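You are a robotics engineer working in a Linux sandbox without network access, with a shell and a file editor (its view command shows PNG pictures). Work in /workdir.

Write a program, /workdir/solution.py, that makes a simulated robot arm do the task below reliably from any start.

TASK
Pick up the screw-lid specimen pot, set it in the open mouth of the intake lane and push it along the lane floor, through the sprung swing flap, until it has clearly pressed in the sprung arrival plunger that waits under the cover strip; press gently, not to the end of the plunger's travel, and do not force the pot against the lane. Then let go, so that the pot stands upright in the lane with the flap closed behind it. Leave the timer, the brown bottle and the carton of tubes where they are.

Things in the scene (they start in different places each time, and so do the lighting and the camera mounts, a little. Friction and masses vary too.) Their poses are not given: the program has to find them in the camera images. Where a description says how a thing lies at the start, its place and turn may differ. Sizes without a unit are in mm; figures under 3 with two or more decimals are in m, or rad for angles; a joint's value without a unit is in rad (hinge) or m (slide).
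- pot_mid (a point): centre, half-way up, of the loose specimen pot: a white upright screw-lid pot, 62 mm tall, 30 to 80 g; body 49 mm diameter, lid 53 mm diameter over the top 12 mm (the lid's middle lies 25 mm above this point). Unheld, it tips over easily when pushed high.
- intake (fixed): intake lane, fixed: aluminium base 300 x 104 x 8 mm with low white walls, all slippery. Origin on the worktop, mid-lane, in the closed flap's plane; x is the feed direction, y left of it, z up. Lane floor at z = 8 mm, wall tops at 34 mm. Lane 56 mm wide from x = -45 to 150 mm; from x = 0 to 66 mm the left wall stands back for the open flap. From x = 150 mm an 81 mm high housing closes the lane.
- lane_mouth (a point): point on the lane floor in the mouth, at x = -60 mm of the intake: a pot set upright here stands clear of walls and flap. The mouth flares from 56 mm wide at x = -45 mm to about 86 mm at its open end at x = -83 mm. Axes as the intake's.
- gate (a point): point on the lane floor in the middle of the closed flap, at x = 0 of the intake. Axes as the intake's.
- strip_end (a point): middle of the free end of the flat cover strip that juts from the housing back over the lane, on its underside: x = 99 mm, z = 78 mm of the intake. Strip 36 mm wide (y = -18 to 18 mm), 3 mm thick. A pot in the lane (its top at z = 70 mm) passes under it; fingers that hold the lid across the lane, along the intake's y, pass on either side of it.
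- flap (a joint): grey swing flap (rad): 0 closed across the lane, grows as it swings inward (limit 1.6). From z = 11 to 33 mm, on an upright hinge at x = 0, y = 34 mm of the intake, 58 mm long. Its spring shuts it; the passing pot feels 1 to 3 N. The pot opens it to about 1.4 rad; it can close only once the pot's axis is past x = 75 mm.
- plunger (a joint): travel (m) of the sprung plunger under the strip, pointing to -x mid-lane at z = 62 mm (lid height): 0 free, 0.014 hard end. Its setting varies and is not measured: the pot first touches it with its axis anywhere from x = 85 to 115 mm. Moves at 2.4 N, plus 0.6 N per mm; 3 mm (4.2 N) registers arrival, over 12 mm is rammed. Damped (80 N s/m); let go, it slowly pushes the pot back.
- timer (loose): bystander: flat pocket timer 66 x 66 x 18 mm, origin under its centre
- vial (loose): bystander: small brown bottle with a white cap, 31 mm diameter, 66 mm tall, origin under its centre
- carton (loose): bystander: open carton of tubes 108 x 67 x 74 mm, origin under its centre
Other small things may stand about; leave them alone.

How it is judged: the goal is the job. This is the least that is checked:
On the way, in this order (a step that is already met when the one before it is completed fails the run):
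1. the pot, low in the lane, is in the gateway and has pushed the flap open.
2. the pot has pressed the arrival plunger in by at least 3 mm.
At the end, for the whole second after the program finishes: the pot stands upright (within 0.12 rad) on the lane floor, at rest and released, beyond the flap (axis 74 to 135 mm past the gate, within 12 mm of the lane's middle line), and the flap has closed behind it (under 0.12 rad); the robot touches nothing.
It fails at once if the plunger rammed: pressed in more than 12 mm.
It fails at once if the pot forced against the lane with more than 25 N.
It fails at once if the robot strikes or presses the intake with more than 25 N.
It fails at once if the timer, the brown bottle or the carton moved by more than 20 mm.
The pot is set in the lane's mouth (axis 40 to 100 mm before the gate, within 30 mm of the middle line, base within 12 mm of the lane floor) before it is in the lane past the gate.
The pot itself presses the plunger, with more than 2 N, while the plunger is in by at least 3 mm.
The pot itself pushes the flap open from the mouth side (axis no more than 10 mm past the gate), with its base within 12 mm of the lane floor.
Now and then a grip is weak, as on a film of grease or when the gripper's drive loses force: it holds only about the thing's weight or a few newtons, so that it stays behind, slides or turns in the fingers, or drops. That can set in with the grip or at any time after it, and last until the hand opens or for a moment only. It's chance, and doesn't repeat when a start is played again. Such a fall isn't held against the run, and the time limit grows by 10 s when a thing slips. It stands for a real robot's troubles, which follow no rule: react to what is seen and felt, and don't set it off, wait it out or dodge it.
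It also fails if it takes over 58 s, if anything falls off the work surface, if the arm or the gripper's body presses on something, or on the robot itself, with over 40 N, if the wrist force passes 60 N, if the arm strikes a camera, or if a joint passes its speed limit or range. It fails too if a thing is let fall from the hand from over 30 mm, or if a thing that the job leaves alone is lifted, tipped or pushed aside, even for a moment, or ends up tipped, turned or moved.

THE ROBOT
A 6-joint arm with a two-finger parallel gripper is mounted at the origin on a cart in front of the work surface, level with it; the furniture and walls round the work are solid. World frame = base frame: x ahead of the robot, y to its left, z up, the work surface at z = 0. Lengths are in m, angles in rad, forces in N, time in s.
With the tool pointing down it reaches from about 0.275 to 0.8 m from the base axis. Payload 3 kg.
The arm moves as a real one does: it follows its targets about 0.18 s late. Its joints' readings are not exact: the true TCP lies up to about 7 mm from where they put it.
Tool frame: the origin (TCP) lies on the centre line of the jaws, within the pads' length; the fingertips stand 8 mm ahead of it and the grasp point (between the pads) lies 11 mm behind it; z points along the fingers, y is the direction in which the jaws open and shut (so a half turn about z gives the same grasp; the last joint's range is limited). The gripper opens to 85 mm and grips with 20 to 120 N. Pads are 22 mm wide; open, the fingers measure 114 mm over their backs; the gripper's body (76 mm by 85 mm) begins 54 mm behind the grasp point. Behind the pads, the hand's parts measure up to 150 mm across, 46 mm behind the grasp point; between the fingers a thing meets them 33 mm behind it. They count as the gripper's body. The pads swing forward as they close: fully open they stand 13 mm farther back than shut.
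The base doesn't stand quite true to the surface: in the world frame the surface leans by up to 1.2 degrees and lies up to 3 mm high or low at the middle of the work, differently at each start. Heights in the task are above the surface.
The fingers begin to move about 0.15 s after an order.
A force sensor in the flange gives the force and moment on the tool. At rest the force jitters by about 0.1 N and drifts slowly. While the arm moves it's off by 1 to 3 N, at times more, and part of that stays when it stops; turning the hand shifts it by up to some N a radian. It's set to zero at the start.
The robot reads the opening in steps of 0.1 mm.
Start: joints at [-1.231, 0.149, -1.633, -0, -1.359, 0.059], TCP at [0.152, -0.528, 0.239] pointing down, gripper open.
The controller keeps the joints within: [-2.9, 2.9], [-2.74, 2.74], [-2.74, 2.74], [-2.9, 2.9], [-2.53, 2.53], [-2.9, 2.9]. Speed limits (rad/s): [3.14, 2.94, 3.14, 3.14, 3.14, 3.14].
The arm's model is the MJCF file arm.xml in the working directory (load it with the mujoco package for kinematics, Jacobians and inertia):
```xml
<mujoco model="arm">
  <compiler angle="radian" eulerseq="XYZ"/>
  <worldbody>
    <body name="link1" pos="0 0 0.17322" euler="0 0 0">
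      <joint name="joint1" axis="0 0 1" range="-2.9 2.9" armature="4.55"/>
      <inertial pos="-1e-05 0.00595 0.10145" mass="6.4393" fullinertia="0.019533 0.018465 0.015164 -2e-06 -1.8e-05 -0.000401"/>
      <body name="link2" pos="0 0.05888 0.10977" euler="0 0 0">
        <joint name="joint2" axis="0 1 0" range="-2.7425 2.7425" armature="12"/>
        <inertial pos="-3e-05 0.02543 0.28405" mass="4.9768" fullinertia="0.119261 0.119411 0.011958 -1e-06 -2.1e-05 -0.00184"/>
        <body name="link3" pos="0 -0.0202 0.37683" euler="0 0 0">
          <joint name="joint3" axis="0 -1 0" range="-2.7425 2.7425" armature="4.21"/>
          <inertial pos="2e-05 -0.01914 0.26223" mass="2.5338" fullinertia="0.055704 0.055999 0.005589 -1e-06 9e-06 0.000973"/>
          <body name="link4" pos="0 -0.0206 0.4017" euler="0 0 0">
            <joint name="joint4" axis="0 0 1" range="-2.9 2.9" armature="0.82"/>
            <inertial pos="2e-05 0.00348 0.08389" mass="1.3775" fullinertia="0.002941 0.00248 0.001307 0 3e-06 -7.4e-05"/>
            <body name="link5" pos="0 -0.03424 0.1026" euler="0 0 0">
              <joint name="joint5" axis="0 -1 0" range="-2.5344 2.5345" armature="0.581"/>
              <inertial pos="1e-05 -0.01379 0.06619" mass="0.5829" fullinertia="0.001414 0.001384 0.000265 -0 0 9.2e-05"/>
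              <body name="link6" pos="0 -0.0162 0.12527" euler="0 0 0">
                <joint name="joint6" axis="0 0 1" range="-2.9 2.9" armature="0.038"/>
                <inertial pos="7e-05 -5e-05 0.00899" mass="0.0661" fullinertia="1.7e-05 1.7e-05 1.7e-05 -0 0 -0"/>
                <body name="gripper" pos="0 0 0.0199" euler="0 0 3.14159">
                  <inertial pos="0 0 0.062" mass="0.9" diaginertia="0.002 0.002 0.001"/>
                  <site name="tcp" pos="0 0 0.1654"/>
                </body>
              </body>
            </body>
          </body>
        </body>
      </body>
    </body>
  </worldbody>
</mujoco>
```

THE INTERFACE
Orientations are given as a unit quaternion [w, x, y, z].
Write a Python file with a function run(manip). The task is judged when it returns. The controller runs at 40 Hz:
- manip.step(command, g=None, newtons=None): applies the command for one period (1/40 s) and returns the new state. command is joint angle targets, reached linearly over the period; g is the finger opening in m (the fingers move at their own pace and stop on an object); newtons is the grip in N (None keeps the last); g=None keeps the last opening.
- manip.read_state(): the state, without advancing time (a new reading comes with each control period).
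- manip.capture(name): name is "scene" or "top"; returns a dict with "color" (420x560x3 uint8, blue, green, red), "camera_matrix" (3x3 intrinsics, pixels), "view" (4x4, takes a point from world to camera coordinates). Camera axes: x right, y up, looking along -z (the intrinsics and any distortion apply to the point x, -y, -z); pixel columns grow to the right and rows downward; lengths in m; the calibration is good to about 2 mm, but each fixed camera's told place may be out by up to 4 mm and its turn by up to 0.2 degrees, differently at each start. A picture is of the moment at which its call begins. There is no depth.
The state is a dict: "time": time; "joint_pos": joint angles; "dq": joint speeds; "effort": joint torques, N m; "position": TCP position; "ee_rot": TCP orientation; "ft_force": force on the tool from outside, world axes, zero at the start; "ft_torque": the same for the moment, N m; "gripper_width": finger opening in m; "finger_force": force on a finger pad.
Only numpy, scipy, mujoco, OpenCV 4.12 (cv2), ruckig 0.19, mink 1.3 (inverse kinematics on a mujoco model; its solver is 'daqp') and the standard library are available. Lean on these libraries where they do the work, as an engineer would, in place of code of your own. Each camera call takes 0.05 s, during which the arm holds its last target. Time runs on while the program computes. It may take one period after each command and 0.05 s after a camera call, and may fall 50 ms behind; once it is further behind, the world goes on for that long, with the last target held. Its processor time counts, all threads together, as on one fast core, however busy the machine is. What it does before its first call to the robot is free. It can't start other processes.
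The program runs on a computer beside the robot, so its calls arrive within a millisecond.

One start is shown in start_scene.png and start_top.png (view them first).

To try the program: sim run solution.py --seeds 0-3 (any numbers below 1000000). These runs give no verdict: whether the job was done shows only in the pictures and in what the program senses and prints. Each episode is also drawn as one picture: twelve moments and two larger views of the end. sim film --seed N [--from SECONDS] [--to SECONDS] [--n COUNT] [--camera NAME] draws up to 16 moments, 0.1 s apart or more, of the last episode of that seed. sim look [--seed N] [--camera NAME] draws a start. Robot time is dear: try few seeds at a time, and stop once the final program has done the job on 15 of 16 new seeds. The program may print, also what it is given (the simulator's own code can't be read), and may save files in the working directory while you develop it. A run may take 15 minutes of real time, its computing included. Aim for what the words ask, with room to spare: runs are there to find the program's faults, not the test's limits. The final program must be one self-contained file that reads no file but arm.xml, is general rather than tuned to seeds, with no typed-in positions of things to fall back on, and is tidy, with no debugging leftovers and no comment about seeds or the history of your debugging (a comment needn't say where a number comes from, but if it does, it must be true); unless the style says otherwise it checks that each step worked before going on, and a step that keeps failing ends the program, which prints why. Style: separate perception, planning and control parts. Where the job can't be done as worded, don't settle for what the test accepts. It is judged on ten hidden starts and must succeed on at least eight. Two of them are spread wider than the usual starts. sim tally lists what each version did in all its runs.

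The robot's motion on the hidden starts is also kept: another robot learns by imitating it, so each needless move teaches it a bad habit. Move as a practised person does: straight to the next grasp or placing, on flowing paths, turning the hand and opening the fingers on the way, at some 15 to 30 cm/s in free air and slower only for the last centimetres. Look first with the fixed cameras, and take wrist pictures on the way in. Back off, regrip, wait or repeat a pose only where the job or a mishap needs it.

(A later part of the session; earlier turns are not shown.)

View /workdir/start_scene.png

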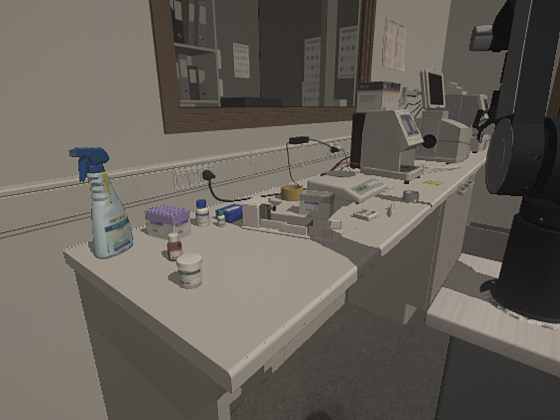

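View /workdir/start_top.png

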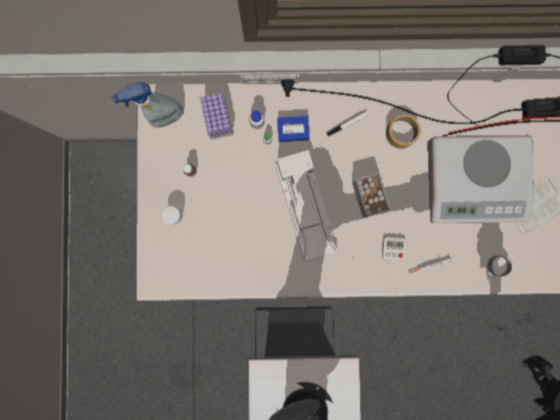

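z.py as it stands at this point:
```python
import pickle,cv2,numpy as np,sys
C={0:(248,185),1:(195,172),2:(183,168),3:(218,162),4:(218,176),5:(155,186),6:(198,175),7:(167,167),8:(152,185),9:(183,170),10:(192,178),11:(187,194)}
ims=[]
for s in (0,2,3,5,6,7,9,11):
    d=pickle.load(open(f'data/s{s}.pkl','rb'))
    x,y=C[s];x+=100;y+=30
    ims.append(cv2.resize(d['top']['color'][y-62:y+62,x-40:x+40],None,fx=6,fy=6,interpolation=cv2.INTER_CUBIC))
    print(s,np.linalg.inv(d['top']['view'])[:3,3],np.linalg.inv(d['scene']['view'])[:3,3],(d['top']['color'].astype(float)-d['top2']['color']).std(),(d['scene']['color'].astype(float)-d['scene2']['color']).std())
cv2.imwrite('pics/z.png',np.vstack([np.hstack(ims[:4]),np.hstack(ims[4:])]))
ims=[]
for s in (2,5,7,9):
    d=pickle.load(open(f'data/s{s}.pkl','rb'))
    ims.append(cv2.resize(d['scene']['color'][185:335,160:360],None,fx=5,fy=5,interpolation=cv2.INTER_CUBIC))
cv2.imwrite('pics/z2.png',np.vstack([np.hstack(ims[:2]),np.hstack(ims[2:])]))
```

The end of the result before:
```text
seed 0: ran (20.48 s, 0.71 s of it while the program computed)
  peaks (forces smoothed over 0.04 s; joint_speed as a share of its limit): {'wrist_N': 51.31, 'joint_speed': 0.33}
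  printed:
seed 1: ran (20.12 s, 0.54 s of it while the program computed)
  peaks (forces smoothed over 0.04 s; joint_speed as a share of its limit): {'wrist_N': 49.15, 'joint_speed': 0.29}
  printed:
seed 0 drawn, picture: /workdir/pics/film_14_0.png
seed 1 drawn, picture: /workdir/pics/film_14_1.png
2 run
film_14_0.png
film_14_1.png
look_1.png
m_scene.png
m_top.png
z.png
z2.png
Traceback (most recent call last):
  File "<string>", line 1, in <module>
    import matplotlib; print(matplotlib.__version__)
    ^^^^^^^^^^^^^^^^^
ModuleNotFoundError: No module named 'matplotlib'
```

```bash
cd /workdir; cat > plot.py <<'E'
import pickle,sys,numpy as np,cv2,mujoco
M=mujoco.MjModel.from_xml_path('arm.xml');D=mujoco.MjData(M)
def fk(q):
    D.qpos[:]=q;mujoco.mj_kinematics(M,D);return D.site_xpos[0].copy()
def load(s):
    d=pickle.load(open(f'data/s{s}.pkl','rb'));r=d['rows']
    n=[k for i,k in d['notes'] if 'O' in k][0];O,A=n['O'],n['A']
    g=lambda k:np.array([x[k] for x in r])
    return d,dict(t=g('time'),p=(g('position')-O)@A*1e3,c=(np.array([fk(x['cmd']) for x in r])-O)@A*1e3,f=g('ft_force')@A,m=g('ft_torque')@A,w=g('gripper_width')*1e3,ff=g('finger_force'),q=g('joint_pos'),qc=g('cmd'))
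def panel(t,ys,name,W=950,H=210):
    im=np.full((H,W,3),255,np.uint8);ys=np.array(ys);lo,hi=ys.min(),ys.max();hi=max(hi,lo+1e-3)
    st=10**np.floor(np.log10((hi-lo)/2));st*=1 if (hi-lo)/st<8 else 2
    Y=lambda v:H-14-(v-lo)/(hi-lo)*(H-28);X=lambda v:45+(v-t[0])/(t[-1]-t[0])*(W-50)
    for v in np.arange(np.ceil(lo/st),hi/st)*st:
        cv2.line(im,(45,int(Y(v))),(W,int(Y(v))),(225,)*3);cv2.putText(im,'%g'%round(v,4),(0,int(Y(v))+4),0,.4,(0,0,0))
    for v in np.arange(np.ceil(t[0]),t[-1]):
        cv2.line(im,(int(X(v)),0),(int(X(v)),H),(225,)*3);cv2.putText(im,'%g'%v,(int(X(v)),H-2),0,.4,(0,0,0))
    for y,c in zip(ys,[(0,0,255),(0,150,0),(255,0,0),(0,0,0)]): cv2.polylines(im,[np.int32(np.c_[X(t),Y(y)]*16)],False,c,1,cv2.LINE_AA,4)
    cv2.putText(im,name,(50,12),0,.5,(0,0,0));return im
if __name__=='__main__':
    cols=[]
    for a in sys.argv[1:]:
        s,t0,t1=(a.split(':')+['0','99'])[:3] if ':' in a else (a,0,99)
        d,L=load(s);k=(L['t']>float(t0))&(L['t']<float(t1));L={n:v[k] for n,v in L.items()};t=L['t']
        cols.append(np.vstack([panel(t,[L['p'][:,0],L['c'][:,0]],f'seed {s} x'),panel(t,[L['p'][:,1],L['c'][:,1]],'y'),panel(t,[L['p'][:,2],L['c'][:,2]],'z'),panel(t,np.clip(L['f'].T,-15,30),'F',H=400),panel(t,L['m'].T,'M'),panel(t,[L['w'],L['ff']],'w,ff'),panel(t,[np.linalg.norm(np.gradient(L['p'],t,axis=0),axis=1)],'speed',H=150)]))
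    cv2.imwrite('pics/p.png',np.hstack(cols))
E
python plot.py 0:9:22 1:9:22
```

View /workdir/pics/p.png

View /workdir/pics/film_14_0.png

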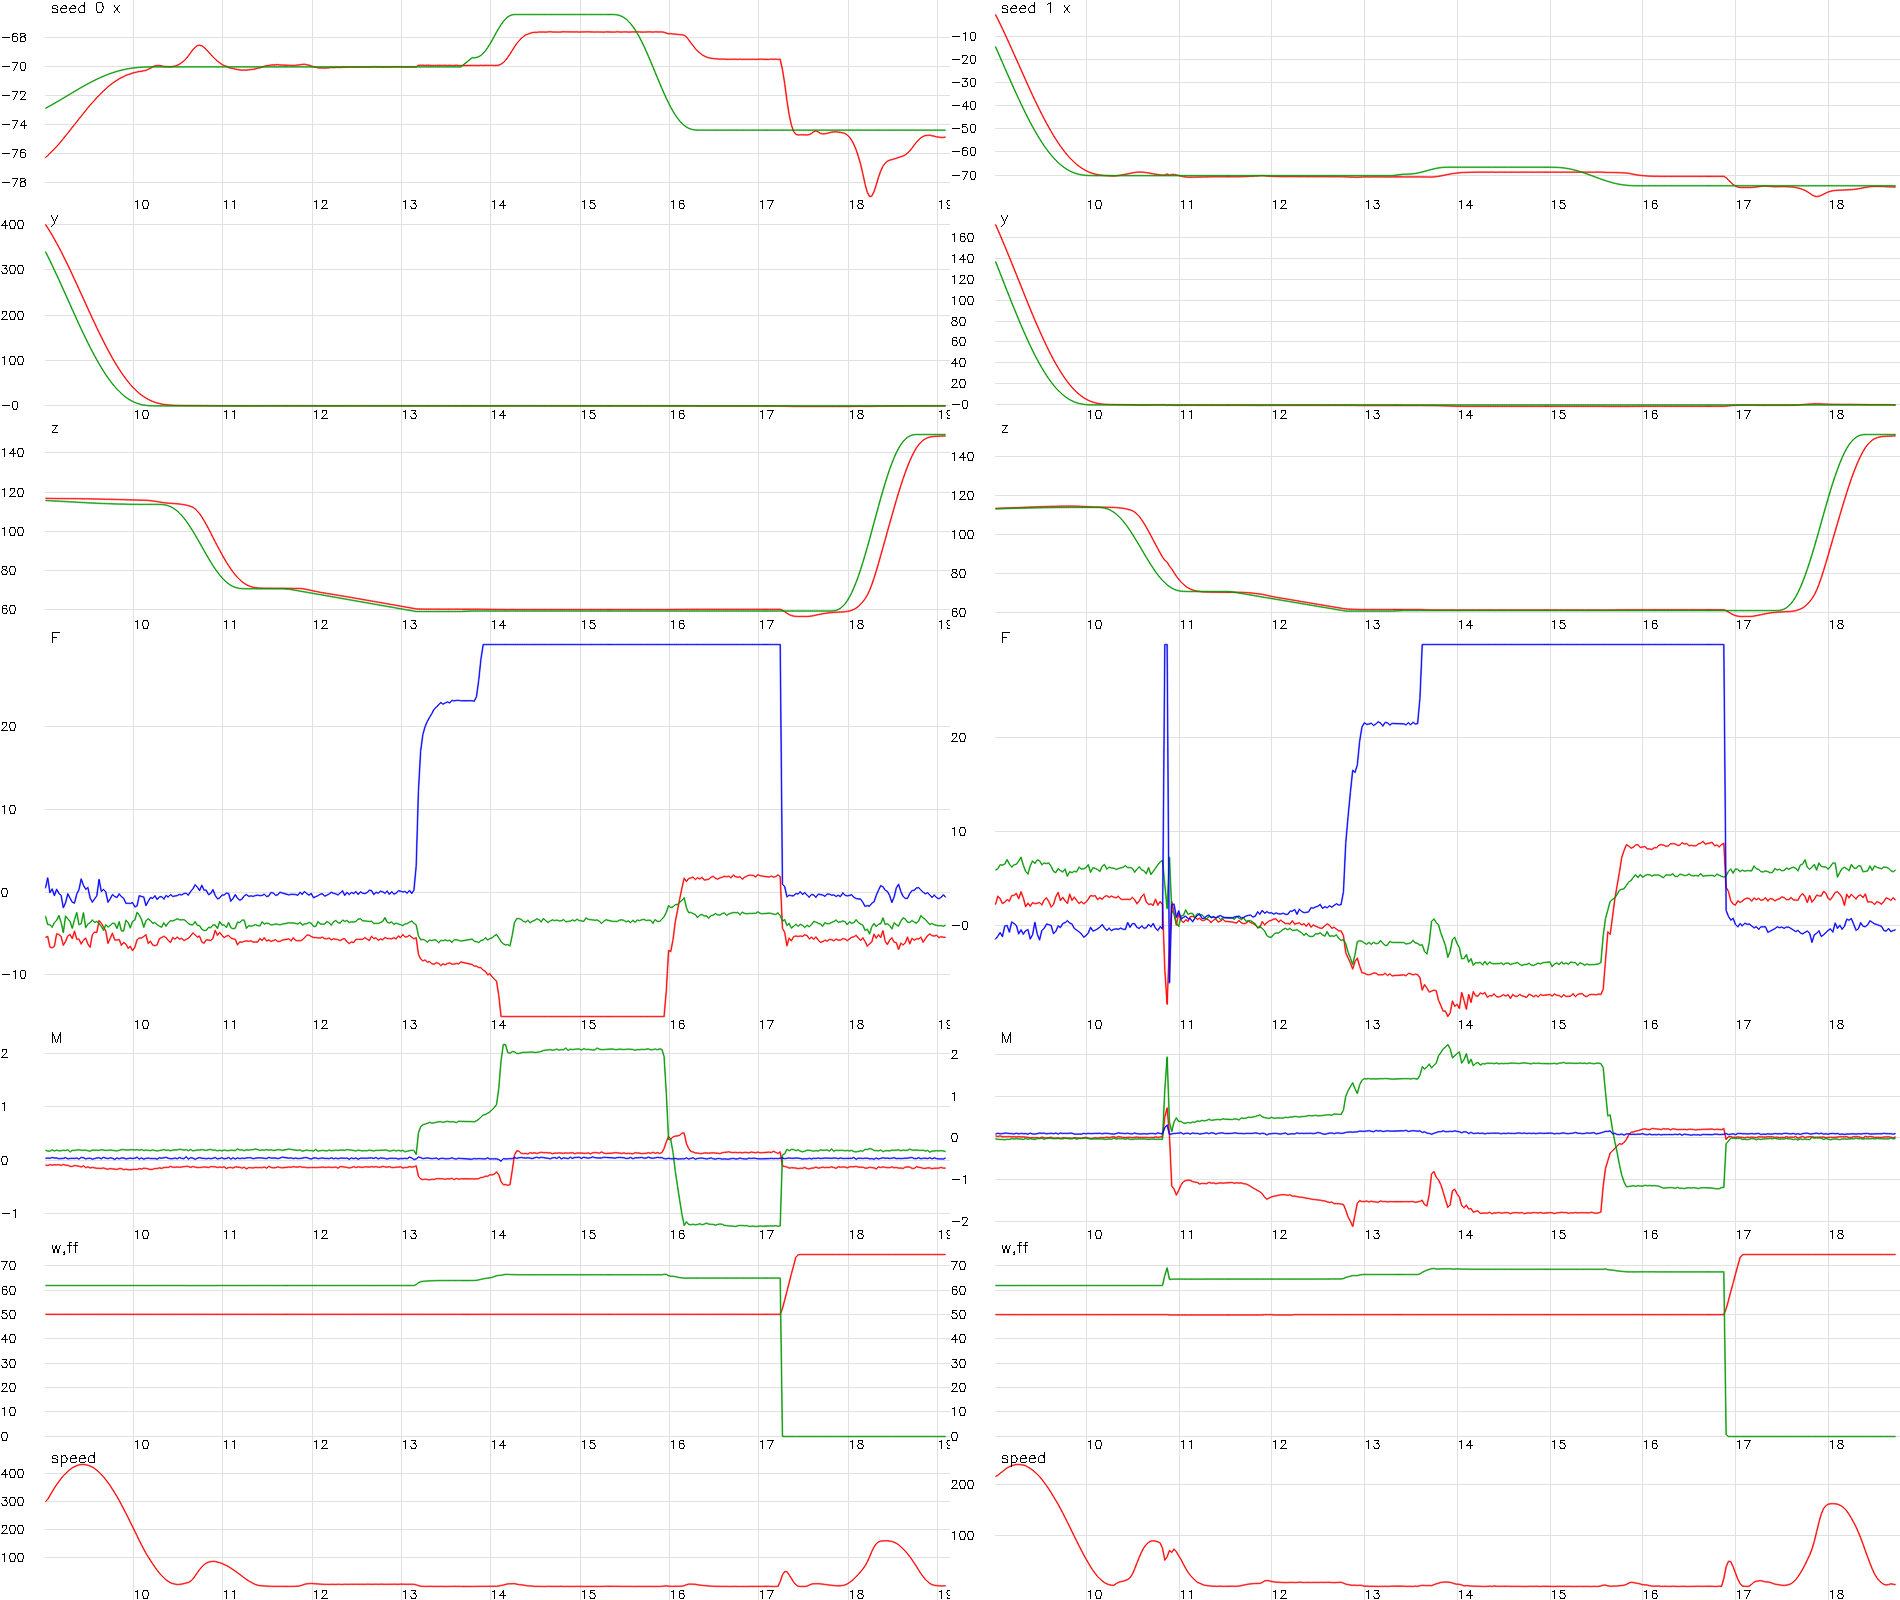

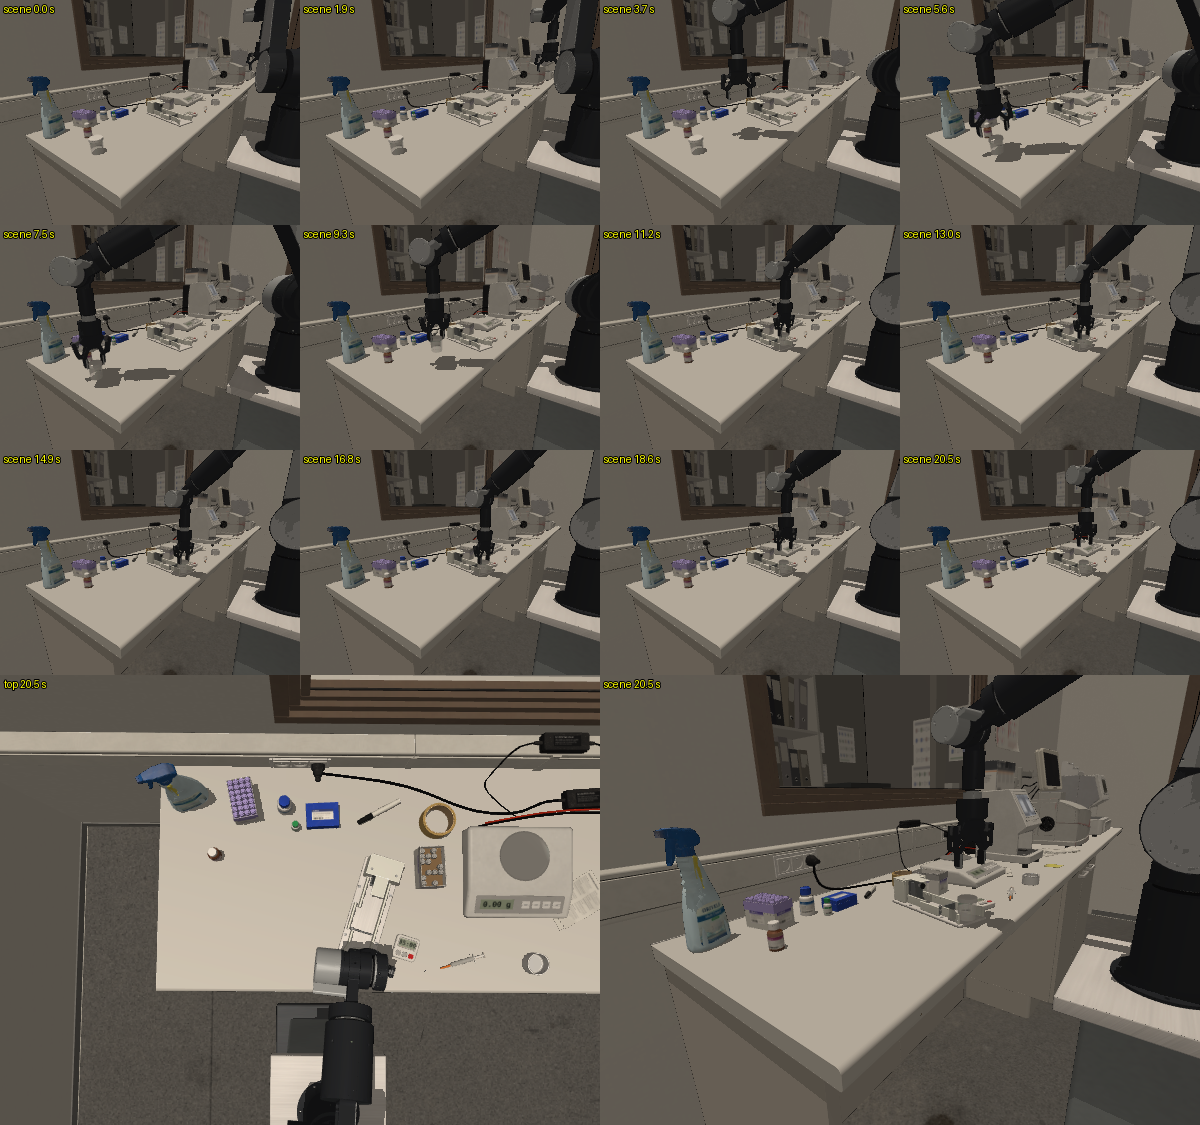

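```bash
cd /workdir; cat > sh.py <<'E'
import pickle,sys
exec(open('p_head.py').read()+open('p_per.py').read())
rows=[]
for s in sys.argv[1:]:
    d=pickle.load(open(f'data/s{s}.pkl','rb'));tl=[]
    for n,st,c in d['shots'][2:]:
        if n!='scene': continue
        p=Picture(c);P=st['position'];u,v=p.project(P).astype(int);w=32;h=48;k=6
        im=cv2.resize(cv2.getRectSubPix(p.color,(2*w,2*h),(u-.5,v-.5)),None,fx=k,fy=k,interpolation=cv2.INTER_CUBIC)
        im=np.uint8(255*(im/255)**.7)
        l=P+[0,0,.011]
        for q in p.project(l+pot_edges(p,l)[0]): cv2.circle(im,tuple(np.round((q-[u-w,v-h]+.5)*k-.5).astype(int)),1,(0,0,255),-1)
        tl.append(im)
    rows.append(np.hstack(tl[:5]))
cv2.imwrite('pics/z.png',np.vstack(rows))
E
python sh.py 0 1; python - <<'E'
from plot import *
np.set_printoptions(precision=2,suppress=True,linewidth=200)
d,L=load(0)
for i in range(len(L['t'])):
    t=L['t'][i]
    if 6.1<t<6.8 or 12.95<t<13.5 or 13.6<t<14.5 or 17.1<t<18: print('%.3f'%t,L['c'][i],L['p'][i],L['f'][i],(L['qc'][i]-L['q'][i])*1e3,'%.1f %.1f'%(L['w'][i],L['ff'][i]),d['rows'][i]['effort'][:3])
E
```

View /workdir/pics/z.png

```text
6.108 [-73.95 471.23  55.74] [-73.84 471.44  56.21] [-5.56 -3.83  0.36] [-0.01  0.41 -0.44 -0.08  0.31 -0.01] 85.4 0.0 [ 11.54 -15.25   7.24]
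6.233 [-73.95 471.23  55.74] [-73.87 471.39  56.1 ] [-5.61 -3.82  0.25] [-0.01  0.41 -0.21 -0.07  0.08 -0.  ] 85.4 0.0 [ 11.51 -14.45   7.34]
6.258 [-73.95 471.23  55.74] [-73.88 471.39  56.09] [-5.57 -3.76  0.13] [-0.03  0.41 -0.19 -0.07  0.09 -0.01] 85.4 0.0 [ 11.52 -14.27   7.33]
6.283 [-73.95 471.23  55.74] [-73.88 471.38  56.09] [-5.84 -3.81 -0.02] [-0.02  0.42 -0.17 -0.08  0.07 -0.01] 85.4 0.0 [ 11.52 -14.1    7.32]
6.308 [-73.95 471.23  55.74] [-73.9  471.37  56.06] [-5.67 -3.81  0.01] [-0.03  0.4  -0.13 -0.08  0.06 -0.01] 85.4 0.0 [ 11.51 -13.93   7.32]
6.333 [-73.95 471.23  55.74] [-73.89 471.36  56.06] [-5.42 -3.78  0.06] [-0.01  0.41 -0.12 -0.06  0.05 -0.01] 85.4 0.0 [ 11.52 -13.73   7.33]
6.358 [-73.95 471.23  55.74] [-73.91 471.34  56.04] [-5.47 -3.73  0.02] [-0.01  0.41 -0.08 -0.07  0.05 -0.02] 85.4 0.0 [ 11.51 -13.56   7.31]
6.383 [-73.95 471.23  55.74] [-73.9  471.35  56.05] [-5.53 -3.69 -0.12] [-0.02  0.41 -0.09 -0.07  0.04  0.01] 83.1 0.0 [ 11.5  -13.37   7.24]
6.408 [-73.95 471.23  55.74] [-73.89 471.36  56.06] [-5.48 -3.63  0.07] [-0.01  0.43 -0.09 -0.08  0.02 -0.  ] 79.9 0.0 [ 11.51 -13.17   7.28]
6.433 [-73.95 471.23  55.74] [-73.89 471.34  56.04] [-5.56 -3.79  0.21] [-0.    0.4  -0.08 -0.06  0.01 -0.01] 76.5 0.0 [ 11.49 -12.99   7.29]
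6.458 [-73.95 471.23  55.74] [-73.9  471.35  56.05] [-5.5  -3.82  0.02] [-0.01  0.42 -0.07 -0.07  0.02 -0.02] 73.2 0.0 [ 11.5  -12.8    7.32]
6.483 [-73.95 471.23  55.74] [-73.91 471.33  56.02] [-5.59 -3.68  0.15] [ 0.    0.4  -0.04 -0.09  0.02 -0.  ] 69.8 0.0 [ 11.5  -12.63   7.29]
6.508 [-73.95 471.23  55.74] [-73.91 471.34  56.02] [-5.64 -3.88  0.17] [-0.01  0.39 -0.06 -0.09  0.02 -0.02] 66.3 0.0 [ 11.49 -12.44   7.3 ]
6.533 [-73.95 471.23  55.74] [-73.91 471.33  56.02] [-5.47 -3.81  0.31] [-0.02  0.39 -0.05 -0.07  0.03 -0.01] 62.7 0.0 [ 11.51 -12.23   7.31]
6.558 [-73.95 471.23  55.74] [-73.91 471.33  56.01] [-5.45 -3.91 -0.02] [-0.01  0.4  -0.03 -0.07  0.01  0.01] 59.1 0.0 [ 11.48 -12.08   7.31]
6.583 [-73.95 471.23  55.74] [-73.91 471.31  56.  ] [-5.17 -3.52  0.4 ] [ 0.    0.39 -0.01 -0.05  0.01 -0.01] 55.4 0.0 [ 11.49 -11.86   7.3 ]
6.608 [-73.95 471.23  55.74] [-73.89 471.35  56.08] [-7.64 -2.88 20.97] [-0.02  0.43 -0.12 -0.02  0.09  0.  ] 51.6 19.9 [ 11.46 -11.66   7.29]
6.633 [-73.95 471.23  55.74] [-73.7  471.61  56.43] [-6.66 -1.89 35.54] [-0.06  0.72 -0.46  0.07 -0.12 -0.  ] 50.3 63.8 [ 11.49 -11.58   7.3 ]
6.658 [-73.95 471.23  55.74] [-73.71 471.62  56.45] [-7.13 -2.94 28.51] [-0.06  0.78 -0.41  0.02 -0.2  -0.  ] 50.3 62.1 [ 11.49 -11.6    7.28]
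6.683 [-73.95 471.23  55.74] [-73.71 471.6   56.42] [-6.72 -3.18 27.5 ] [-0.06  0.76 -0.38  0.04 -0.2   0.  ] 50.3 62.1 [ 11.48 -11.61   7.28]
6.708 [-73.95 471.23  55.74] [-73.7  471.62  56.44] [-7.2  -3.14 27.25] [-0.05  0.78 -0.39  0.02 -0.23  0.  ] 50.3 62.1 [ 11.5  -11.61   7.25]
6.733 [-73.95 471.23  55.74] [-73.71 471.61  56.43] [-6.85 -3.11 27.56] [-0.05  0.77 -0.38  0.01 -0.21 -0.  ] 50.3 62.1 [ 11.5  -11.59   7.28]
6.758 [-73.95 471.23  55.74] [-73.7  471.61  56.44] [-6.99 -3.12 27.58] [-0.04  0.78 -0.39  0.01 -0.21 -0.01] 50.3 62.1 [ 11.46 -11.61   7.27]
6.783 [-73.95 471.23  55.74] [-73.7  471.61  56.45] [-7.13 -2.97 27.52] [-0.04  0.79 -0.39  0.02 -0.19 -0.01] 50.3 62.1 [ 11.47 -11.59   7.27]
12.958 [-70.  -0.  61.] [-70.     0.01  62.35] [-5.28 -3.8   0.21] [ 0.03  2.45 -0.74 -0.07  3.17 -0.01] 50.3 62.1 [-11.63   4.07   6.1 ]
12.983 [-70.   -0.   60.8] [-70.     0.02  62.15] [-5.46 -3.9   0.15] [ 0.01  2.44 -0.75 -0.07  3.17  0.  ] 50.3 62.1 [-11.61   4.06   6.08]
13.008 [-70.   -0.   60.6] [-70.01   0.01  61.93] [-5.11 -3.99  0.07] [ 0.02  2.43 -0.72 -0.07  3.17 -0.  ] 50.3 62.1 [-11.61   4.09   6.1 ]
13.033 [-70.   -0.   60.4] [-70.     0.01  61.74] [-5.36 -3.82  0.11] [ 0.02  2.42 -0.73 -0.06  3.16  0.01] 50.3 62.1 [-11.59   4.07   6.1 ]
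13.058 [-70.   -0.   60.2] [-70.01   0.    61.53] [-5.35 -3.75 -0.07] [ 0.03  2.44 -0.71 -0.06  3.16  0.  ] 50.3 62.1 [-11.59   4.07   6.1 ]
13.083 [-70.  -0.  60.] [-70.     0.    61.34] [-5.19 -3.58  0.25] [ 0.05  2.44 -0.73 -0.08  3.17 -0.01] 50.3 62.1 [-11.59   4.07   6.08]
13.108 [-70.   -0.   59.8] [-70.01   0.    61.13] [-5.42 -3.48 -0.12] [ 0.03  2.43 -0.73 -0.06  3.17  0.  ] 50.3 62.1 [-11.57   4.05   6.08]
13.133 [-70.   -0.   59.6] [-70.     0.01  60.95] [-5.59 -3.72  0.3 ] [ 0.03  2.46 -0.73 -0.07  3.18 -0.02] 50.3 62.1 [-11.6    4.04   6.08]
13.158 [-70.   -0.   59.4] [-70.     0.01  60.74] [-5.49 -3.91  3.2 ] [ 0.02  2.44 -0.73 -0.05  3.16 -0.01] 50.3 62.5 [-11.58   4.05   6.08]
13.183 [-70.   -0.   59.4] [-69.9   -0.    60.68] [-7.47 -5.23 12.28] [ 0.04  2.21 -0.81  0.02  2.83 -0.01] 50.3 63.3 [-11.56   5.55   5.32]
13.208 [-70.    0.   59.4] [-69.89  -0.01  60.64] [-8.05 -5.72 17.1 ] [ 0.06  2.07 -0.86  0.03  2.81 -0.01] 50.3 63.7 [-11.58   7.94   5.03]
13.233 [-70.   -0.   59.4] [-69.88  -0.01  60.63] [-8.25 -5.67 19.12] [ 0.06  2.02 -0.89  0.04  2.82  0.  ] 50.3 63.9 [-11.55   9.67   4.84]
13.258 [-70.   -0.   59.4] [-69.9   -0.    60.62] [-8.19 -5.8  20.07] [ 0.04  1.98 -0.9   0.03  2.85  0.  ] 50.3 64.0 [-11.56  10.65   4.69]
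13.283 [-70.    0.   59.4] [-69.89  -0.01  60.62] [-8.41 -6.   20.71] [ 0.04  1.97 -0.91  0.05  2.83  0.01] 50.3 64.0 [-11.56  11.16   4.62]
13.308 [-70.    0.   59.4] [-69.89  -0.01  60.61] [-8.37 -5.77 21.19] [ 0.05  1.95 -0.91  0.04  2.83  0.02] 50.3 64.1 [-11.57  11.39   4.54]
13.333 [-70.   -0.   59.4] [-69.9   -0.02  60.6 ] [-8.61 -5.81 21.63] [ 0.05  1.93 -0.91  0.06  2.86  0.  ] 50.3 64.1 [-11.57  11.54   4.49]
13.358 [-70.    0.   59.4] [-69.9   -0.02  60.6 ] [-8.68 -5.74 22.17] [ 0.06  1.91 -0.91  0.06  2.85 -0.01] 50.3 64.1 [-11.55  11.66   4.45]
13.383 [-70.    0.   59.4] [-69.9   -0.01  60.6 ] [-8.5  -5.77 22.42] [ 0.05  1.91 -0.91  0.05  2.85 -0.  ] 50.3 64.2 [-11.55  11.81   4.43]
13.408 [-70.    0.   59.4] [-69.89  -0.    60.6 ] [-8.58 -6.07 22.68] [ 0.04  1.9  -0.93  0.03  2.83 -0.01] 50.3 64.2 [-11.57  11.89   4.4 ]
13.433 [-70.    0.   59.4] [-69.9   -0.02  60.59] [-8.82 -5.82 22.97] [ 0.06  1.89 -0.92  0.05  2.83 -0.01] 50.3 64.2 [-11.56  11.96   4.39]
13.458 [-70.    0.   59.4] [-69.9   -0.02  60.59] [-8.66 -5.83 22.79] [ 0.05  1.89 -0.93  0.06  2.85  0.01] 50.3 64.2 [-11.57  12.     4.39]
13.483 [-70.    0.   59.4] [-69.89  -0.01  60.6 ] [-8.73 -5.74 22.93] [ 0.06  1.91 -0.92  0.04  2.84  0.  ] 50.3 64.2 [-11.56  12.05   4.37]
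13.608 [-70.    0.   59.4] [-69.89  -0.02  60.6 ] [-8.58 -5.71 23.23] [ 0.06  1.91 -0.93  0.06  2.83  0.  ] 50.3 64.2 [-11.58  12.08   4.33]
13.633 [-70.    0.   59.4] [-69.91  -0.01  60.59] [-8.64 -5.79 23.24] [ 0.05  1.89 -0.91  0.04  2.84 -0.02] 50.3 64.2 [-11.56  12.11   4.33]
13.658 [-70.    0.   59.4] [-69.91  -0.02  60.58] [-8.41 -5.88 23.19] [ 0.05  1.89 -0.9   0.06  2.84  0.  ] 50.3 64.2 [-11.56  12.09   4.35]
13.783 [-69.38  -0.    59.65] [-69.9   -0.02  60.59] [-8.71 -5.65 23.19] [-0.23  3.05  0.88  0.06  2.2  -0.29] 50.3 64.2 [-11.57  12.11   4.35]
13.808 [-69.37  -0.    59.65] [-69.9   -0.02  60.59] [-8.9  -5.89 23.14] [-0.23  3.05  0.89  0.06  2.2  -0.29] 50.3 64.2 [-11.61  12.29   4.49]
13.833 [-69.35  -0.    59.65] [-69.9   -0.02  60.59] [-8.93 -5.96 23.7 ] [-0.25  3.11  0.95  0.06  2.19 -0.28] 50.3 64.3 [-11.84  13.32   5.52]
13.858 [-69.3   -0.    59.65] [-69.91  -0.03  60.57] [-9.08 -6.04 25.71] [-0.27  3.18  1.08  0.08  2.2  -0.33] 50.3 64.5 [-12.01  13.71   6.38]
13.883 [-69.2   -0.    59.65] [-69.89  -0.01  60.57] [-9.09 -5.82 28.25] [-0.32  3.36  1.27  0.06  2.2  -0.36] 50.3 64.7 [-12.15  14.04   7.05]
13.908 [-69.06  -0.    59.65] [-69.91  -0.03  60.54] [-9.41 -5.75 31.05] [-0.37  3.65  1.63  0.08  2.2  -0.43] 50.3 64.9 [-12.22  14.66   7.63]
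13.933 [-68.89  -0.    59.65] [-69.9   -0.02  60.54] [-9.54 -5.48 32.84] [-0.47  4.07  2.07  0.08  2.19 -0.52] 50.3 65.1 [-12.31  15.52   8.23]
13.958 [-68.67  -0.    59.65] [-69.89  -0.02  60.53] [-9.95 -5.74 34.49] [-0.55  4.59  2.64  0.08  2.15 -0.61] 50.3 65.2 [-12.44  16.45   8.89]
13.983 [-68.42  -0.    59.65] [-69.9   -0.03  60.51] [-9.82 -5.59 36.27] [-0.66  5.17  3.29  0.09  2.13 -0.72] 50.3 65.3 [-12.57  17.45   9.67]
14.008 [-68.15  -0.    59.65] [-69.9   -0.03  60.5 ] [-10.21  -5.48  38.75] [-0.79  5.79  3.97  0.11  2.12 -0.86] 50.3 65.5 [-12.77  18.59  10.65]
14.033 [-67.88  -0.    59.65] [-69.9   -0.04  60.47] [-10.48  -5.25  42.2 ] [-0.9   6.42  4.69  0.12  2.11 -0.97] 50.3 65.8 [-12.96  19.92  11.79]
14.058 [-67.6   -0.    59.65] [-69.9   -0.03  60.45] [-10.75  -5.09  46.42] [-1.05  7.03  5.38  0.14  2.09 -1.1 ] 50.3 66.2 [-13.23  21.45  13.07]
14.083 [-67.33  -0.    59.65] [-69.87  -0.03  60.44] [-12.5   -5.5   47.53] [-1.15  7.55  5.95  0.14  2.15 -1.13] 50.3 66.3 [-13.51  22.92  12.63]
14.108 [-67.08  -0.    59.65] [-69.81  -0.01  60.45] [-15.28  -5.92  47.66] [-1.26  7.93  6.31  0.11  2.29 -0.81] 50.3 66.4 [-13.77  23.12  13.18]
14.133 [-66.86  -0.    59.65] [-69.7    0.01  60.44] [-17.    -6.22  49.86] [-1.36  8.11  6.53  0.11  2.32 -0.78] 50.3 66.6 [-14.07  23.12  13.69]
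14.158 [-66.69  -0.    59.65] [-69.56   0.03  60.42] [-16.84  -6.34  51.18] [-1.42  8.13  6.6   0.13  2.32 -0.7 ] 50.3 66.7 [-14.33  23.2   13.66]
14.183 [-66.55  -0.    59.65] [-69.34   0.07  60.42] [-16.12  -6.32  50.05] [-1.5   7.97  6.44  0.14  2.25 -0.65] 50.3 66.7 [-14.61  22.89  13.46]
14.208 [-66.45  -0.    59.65] [-69.11   0.12  60.43] [-15.89  -6.46  49.34] [-1.54  7.63  6.08  0.12  2.23 -0.58] 50.3 66.7 [-14.81  22.23  13.2 ]
14.233 [-66.4   -0.    59.65] [-68.87   0.14  60.44] [-16.39  -5.21  49.19] [-1.48  7.22  5.62  0.1   2.23 -0.5 ] 50.3 66.7 [-13.04  21.53  12.97]
14.258 [-66.38  -0.    59.65] [-68.62   0.11  60.43] [-16.15  -3.67  48.69] [-1.28  6.66  5.06  0.06  2.19 -0.38] 50.3 66.6 [-12.56  20.92  12.66]
14.283 [-66.38  -0.    59.65] [-68.38   0.08  60.43] [-16.07  -3.16  48.44] [-1.1   6.1   4.47  0.03  2.17 -0.31] 50.3 66.6 [-12.68  20.38  12.41]
14.308 [-66.38  -0.    59.65] [-68.2    0.06  60.43] [-16.06  -3.16  48.67] [-0.98  5.62  3.98  0.05  2.18 -0.26] 50.3 66.6 [-12.75  19.95  12.24]
14.333 [-66.37  -0.    59.65] [-68.05   0.04  60.41] [-16.07  -3.27  48.88] [-0.87  5.2   3.57  0.03  2.2  -0.17] 50.3 66.6 [-12.76  19.74  12.16]
14.358 [-66.37  -0.    59.65] [-67.9    0.03  60.42] [-16.19  -3.49  48.75] [-0.78  4.86  3.21  0.05  2.18 -0.14] 50.3 66.6 [-12.76  19.74  12.12]
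14.383 [-66.37  -0.    59.65] [-67.79   0.02  60.42] [-16.11  -3.58  48.79] [-0.71  4.6   2.94  0.05  2.18 -0.09] 50.3 66.6 [-12.76  19.88  12.16]
14.408 [-66.38  -0.    59.65] [-67.73   0.01  60.41] [-16.16  -3.4   48.97] [-0.66  4.42  2.77  0.04  2.19 -0.08] 50.3 66.6 [-12.76  20.05  12.24]
14.433 [-66.37  -0.    59.65] [-67.68   0.01  60.41] [-16.    -3.64  48.59] [-0.63  4.29  2.63  0.03  2.19 -0.03] 50.3 66.6 [-12.78  20.29  12.31]
14.458 [-66.38  -0.    59.65] [-67.63   0.02  60.42] [-16.02  -3.49  48.92] [-0.62  4.2   2.53  0.03  2.17 -0.03] 50.3 66.6 [-12.8   20.48  12.41]
14.483 [-66.37  -0.    59.65] [-67.61   0.01  60.42] [-16.2   -3.38  48.91] [-0.6   4.16  2.47  0.06  2.19 -0.01] 50.3 66.6 [-12.83  20.63  12.49]
17.108 [-74.38  -0.    59.65] [-69.48  -0.4   60.51] [ 1.87 -2.5  33.74] [ 3.06 -5.53 -7.75  0.12 -4.51  3.63] 50.3 65.2 [ -4.26 -22.73 -11.25]
17.133 [-74.38  -0.    59.65] [-69.47  -0.39  60.52] [ 1.96 -2.54 33.62] [ 3.06 -5.54 -7.79  0.11 -4.51  3.63] 50.3 65.2 [ -4.26 -22.71 -11.26]
17.158 [-74.38  -0.    59.65] [-69.48  -0.4   60.51] [ 1.87 -2.62 33.65] [ 3.06 -5.54 -7.76  0.12 -4.53  3.64] 50.3 65.2 [ -4.27 -22.71 -11.26]
17.183 [-74.38  -0.    59.65] [-69.47  -0.39  60.52] [ 1.93 -2.65 33.58] [ 3.06 -5.51 -7.77  0.11 -4.52  3.64] 50.3 65.2 [ -4.26 -22.71 -11.25]
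17.208 [-74.38  -0.    59.65] [-69.49  -0.4   60.51] [ 2.1  -2.47 33.44] [ 3.06 -5.53 -7.74  0.12 -4.51  3.63] 50.3 65.2 [ -4.26 -22.73 -11.26]
17.233 [-74.38  -0.    59.65] [-69.47  -0.42  60.52] [ 1.93 -2.79 33.82] [ 3.1  -5.52 -7.77  0.13 -4.51  3.64] 50.3 65.2 [ -4.26 -22.73 -11.24]
17.258 [-74.38  -0.    59.65] [-70.19  -0.5   60.01] [-4.31 -3.47  1.02] [ 3.08 -5.85 -6.89 -0.06 -4.14  3.64] 52.7 0.0 [ -4.25 -22.7   -5.35]
17.283 [-74.38  -0.    59.65] [-71.15  -0.68  59.34] [-4.82 -3.29  0.7 ] [ 3.06 -5.83 -5.26 -0.06 -4.14  3.62] 56.2 0.0 [ -4.28 -22.69   3.07]
17.308 [-74.38  -0.    59.65] [-72.34  -0.91  58.51] [-6.44 -3.99 -0.51] [ 3.07 -5.88 -3.28 -0.08 -4.11  3.64] 59.7 0.0 [ -4.25 -22.68   7.46]
17.333 [-74.38  -0.    59.65] [-73.29  -1.1   57.85] [-5.52 -3.74 -0.34] [ 3.09 -5.85 -1.66 -0.08 -4.11  3.65] 63.3 0.0 [ -3.77 -24.42   9.03]
17.358 [-74.38  -0.    59.65] [-74.02  -1.23  57.35] [-5.85 -4.31 -0.39] [ 3.06 -5.88 -0.45 -0.07 -4.1   3.63] 66.9 0.0 [ -3.03 -27.11   9.33]
17.383 [-74.38  -0.    59.65] [-74.46  -1.32  57.04] [-5.33 -4.09 -0.41] [ 3.07 -5.88  0.3  -0.07 -4.1   3.28] 70.3 0.0 [ -2.3  -29.8    8.78]
17.408 [-74.38  -0.    59.65] [-74.66  -1.35  56.9 ] [-5.28 -3.87 -0.13] [ 3.04 -5.86  0.65 -0.07 -4.12  2.65] 73.8 0.0 [ -1.58 -32.52   7.95]
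17.433 [-74.38  -0.    59.65] [-74.71  -1.37  56.87] [-5.32 -4.05 -0.17] [ 3.07 -5.86  0.73 -0.07 -4.11  2.45] 74.8 0.0 [ -0.84 -35.22   7.04]
17.458 [-74.38  -0.    59.65] [-74.7   -1.37  56.88] [-5.27 -3.87  0.07] [ 3.08 -5.86  0.71 -0.08 -4.12  2.2 ] 74.9 0.0 [ -0.1  -37.91   6.99]
17.483 [-74.38  -0.    59.65] [-74.7   -1.37  56.87] [-5.31 -3.99 -0.23] [ 3.07 -5.86  0.72 -0.08 -4.13  2.  ] 74.9 0.0 [  0.64 -40.61   6.97]
17.508 [-74.38  -0.    59.65] [-74.7   -1.38  56.88] [-5.14 -4.22 -0.01] [ 3.08 -5.85  0.72 -0.05 -4.11  1.79] 74.9 0.0 [  1.39 -43.32   7.01]
17.533 [-74.38  -0.    59.65] [-74.71  -1.37  56.87] [-5.2  -3.99 -0.34] [ 3.07 -5.87  0.73 -0.08 -4.12  1.6 ] 74.9 0.0 [  2.12 -45.68   7.  ]
17.558 [-74.38  -0.    59.65] [-74.68  -1.37  56.94] [-5.61 -4.12 -0.55] [ 3.07 -5.7   0.73 -0.07 -4.1   1.45] 74.9 0.0 [  2.85 -44.52   6.99]
17.583 [-74.38  -0.    59.65] [-74.6   -1.35  57.09] [-5.43 -3.91 -0.23] [ 3.06 -5.31  0.76 -0.07 -4.11  1.31] 74.9 0.0 [  3.6  -43.12   6.99]
17.608 [-74.38  -0.    59.65] [-74.49  -1.33  57.31] [-5.64 -3.49 -0.31] [ 3.08 -4.81  0.75 -0.09 -4.11  1.18] 74.9 0.0 [  4.34 -41.95   6.99]
17.633 [-74.38  -0.    59.65] [-74.43  -1.31  57.55] [-5.39 -3.59 -0.57] [ 3.05 -4.26  0.72 -0.06 -3.84  1.06] 74.9 0.0 [  5.06 -40.89   7.  ]
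17.658 [-74.38  -0.    59.65] [-74.5   -1.33  57.79] [-5.75 -3.73 -0.22] [ 3.08 -3.67  0.73 -0.07 -3.22  0.96] 74.9 0.0 [  5.8  -40.12   7.01]
17.683 [-74.38  -0.    59.65] [-74.59  -1.35  58.02] [-6.04 -3.82 -0.25] [ 3.06 -3.12  0.75 -0.06 -2.53  0.86] 74.9 0.0 [  6.52 -39.59   7.03]
17.708 [-74.38  -0.    59.65] [-74.63  -1.36  58.24] [-5.94 -4.07 -0.31] [ 3.07 -2.62  0.73 -0.06 -2.    0.78] 74.9 0.0 [  7.29 -39.26   7.03]
17.733 [-74.38  -0.    59.65] [-74.63  -1.36  58.44] [-5.79 -3.66 -0.45] [ 3.07 -2.16  0.72 -0.06 -1.66  0.69] 74.9 0.0 [  7.99 -39.11   7.01]
17.758 [-74.38  -0.    59.65] [-74.6   -1.35  58.61] [-5.87 -3.77 -0.21] [ 3.07 -1.76  0.72 -0.07 -1.47  0.62] 74.9 0.0 [  8.73 -39.03   7.04]
17.783 [-74.38  -0.    59.65] [-74.56  -1.35  58.73] [-5.7  -3.77 -0.2 ] [ 3.07 -1.45  0.73 -0.06 -1.39  0.57] 74.9 0.0 [  9.48 -39.07   7.06]
17.808 [-74.38  -0.    59.66] [-74.52  -1.33  58.85] [-5.71 -3.63 -0.32] [ 3.07 -1.21  0.73 -0.07 -1.35  0.54] 74.9 0.0 [ 10.21 -39.12   7.05]
17.833 [-74.38  -0.    59.75] [-74.5   -1.33  58.94] [-5.83 -3.51 -0.3 ] [ 3.07 -1.14  0.79 -0.08 -1.46  0.46] 74.9 0.0 [ 10.94 -39.24   7.07]
17.858 [-74.38  -0.    59.99] [-74.49  -1.33  59.01] [-5.65 -3.36 -0.47] [ 3.07 -1.42  0.91 -0.05 -1.91  0.42] 74.9 0.0 [ 11.67 -39.39   7.06]
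17.883 [-74.38  -0.    60.42] [-74.51  -1.32  59.07] [-5.77 -3.58 -0.35] [ 3.06 -2.06  1.15 -0.09 -2.8   0.38] 74.9 0.0 [ 12.4  -39.7    7.13]
17.908 [-74.38  -0.    61.09] [-74.53  -1.34  59.12] [-5.76 -3.56 -0.49] [ 3.06 -3.17  1.52 -0.06 -4.25  0.33] 74.9 0.0 [ 13.14 -40.33   7.21]
17.933 [-74.38  -0.    62.05] [-74.56  -1.34  59.19] [-5.61 -3.45 -0.06] [ 3.07 -4.76  2.04 -0.07 -6.29  0.31] 74.9 0.0 [ 13.87 -41.3    7.52]
17.958 [-74.38  -0.    63.3 ] [-74.61  -1.35  59.29] [-5.63 -3.53 -0.32] [ 3.06 -6.8   2.74 -0.07 -8.94  0.27] 74.9 0.0 [ 14.62 -42.61   8.16]
17.983 [-74.38  -0.    64.86] [-74.71  -1.36  59.43] [-5.81 -3.88 -0.41] [  3.05  -9.3    3.63  -0.07 -12.12   0.24] 74.9 0.0 [ 13.93 -44.16   9.04]
```

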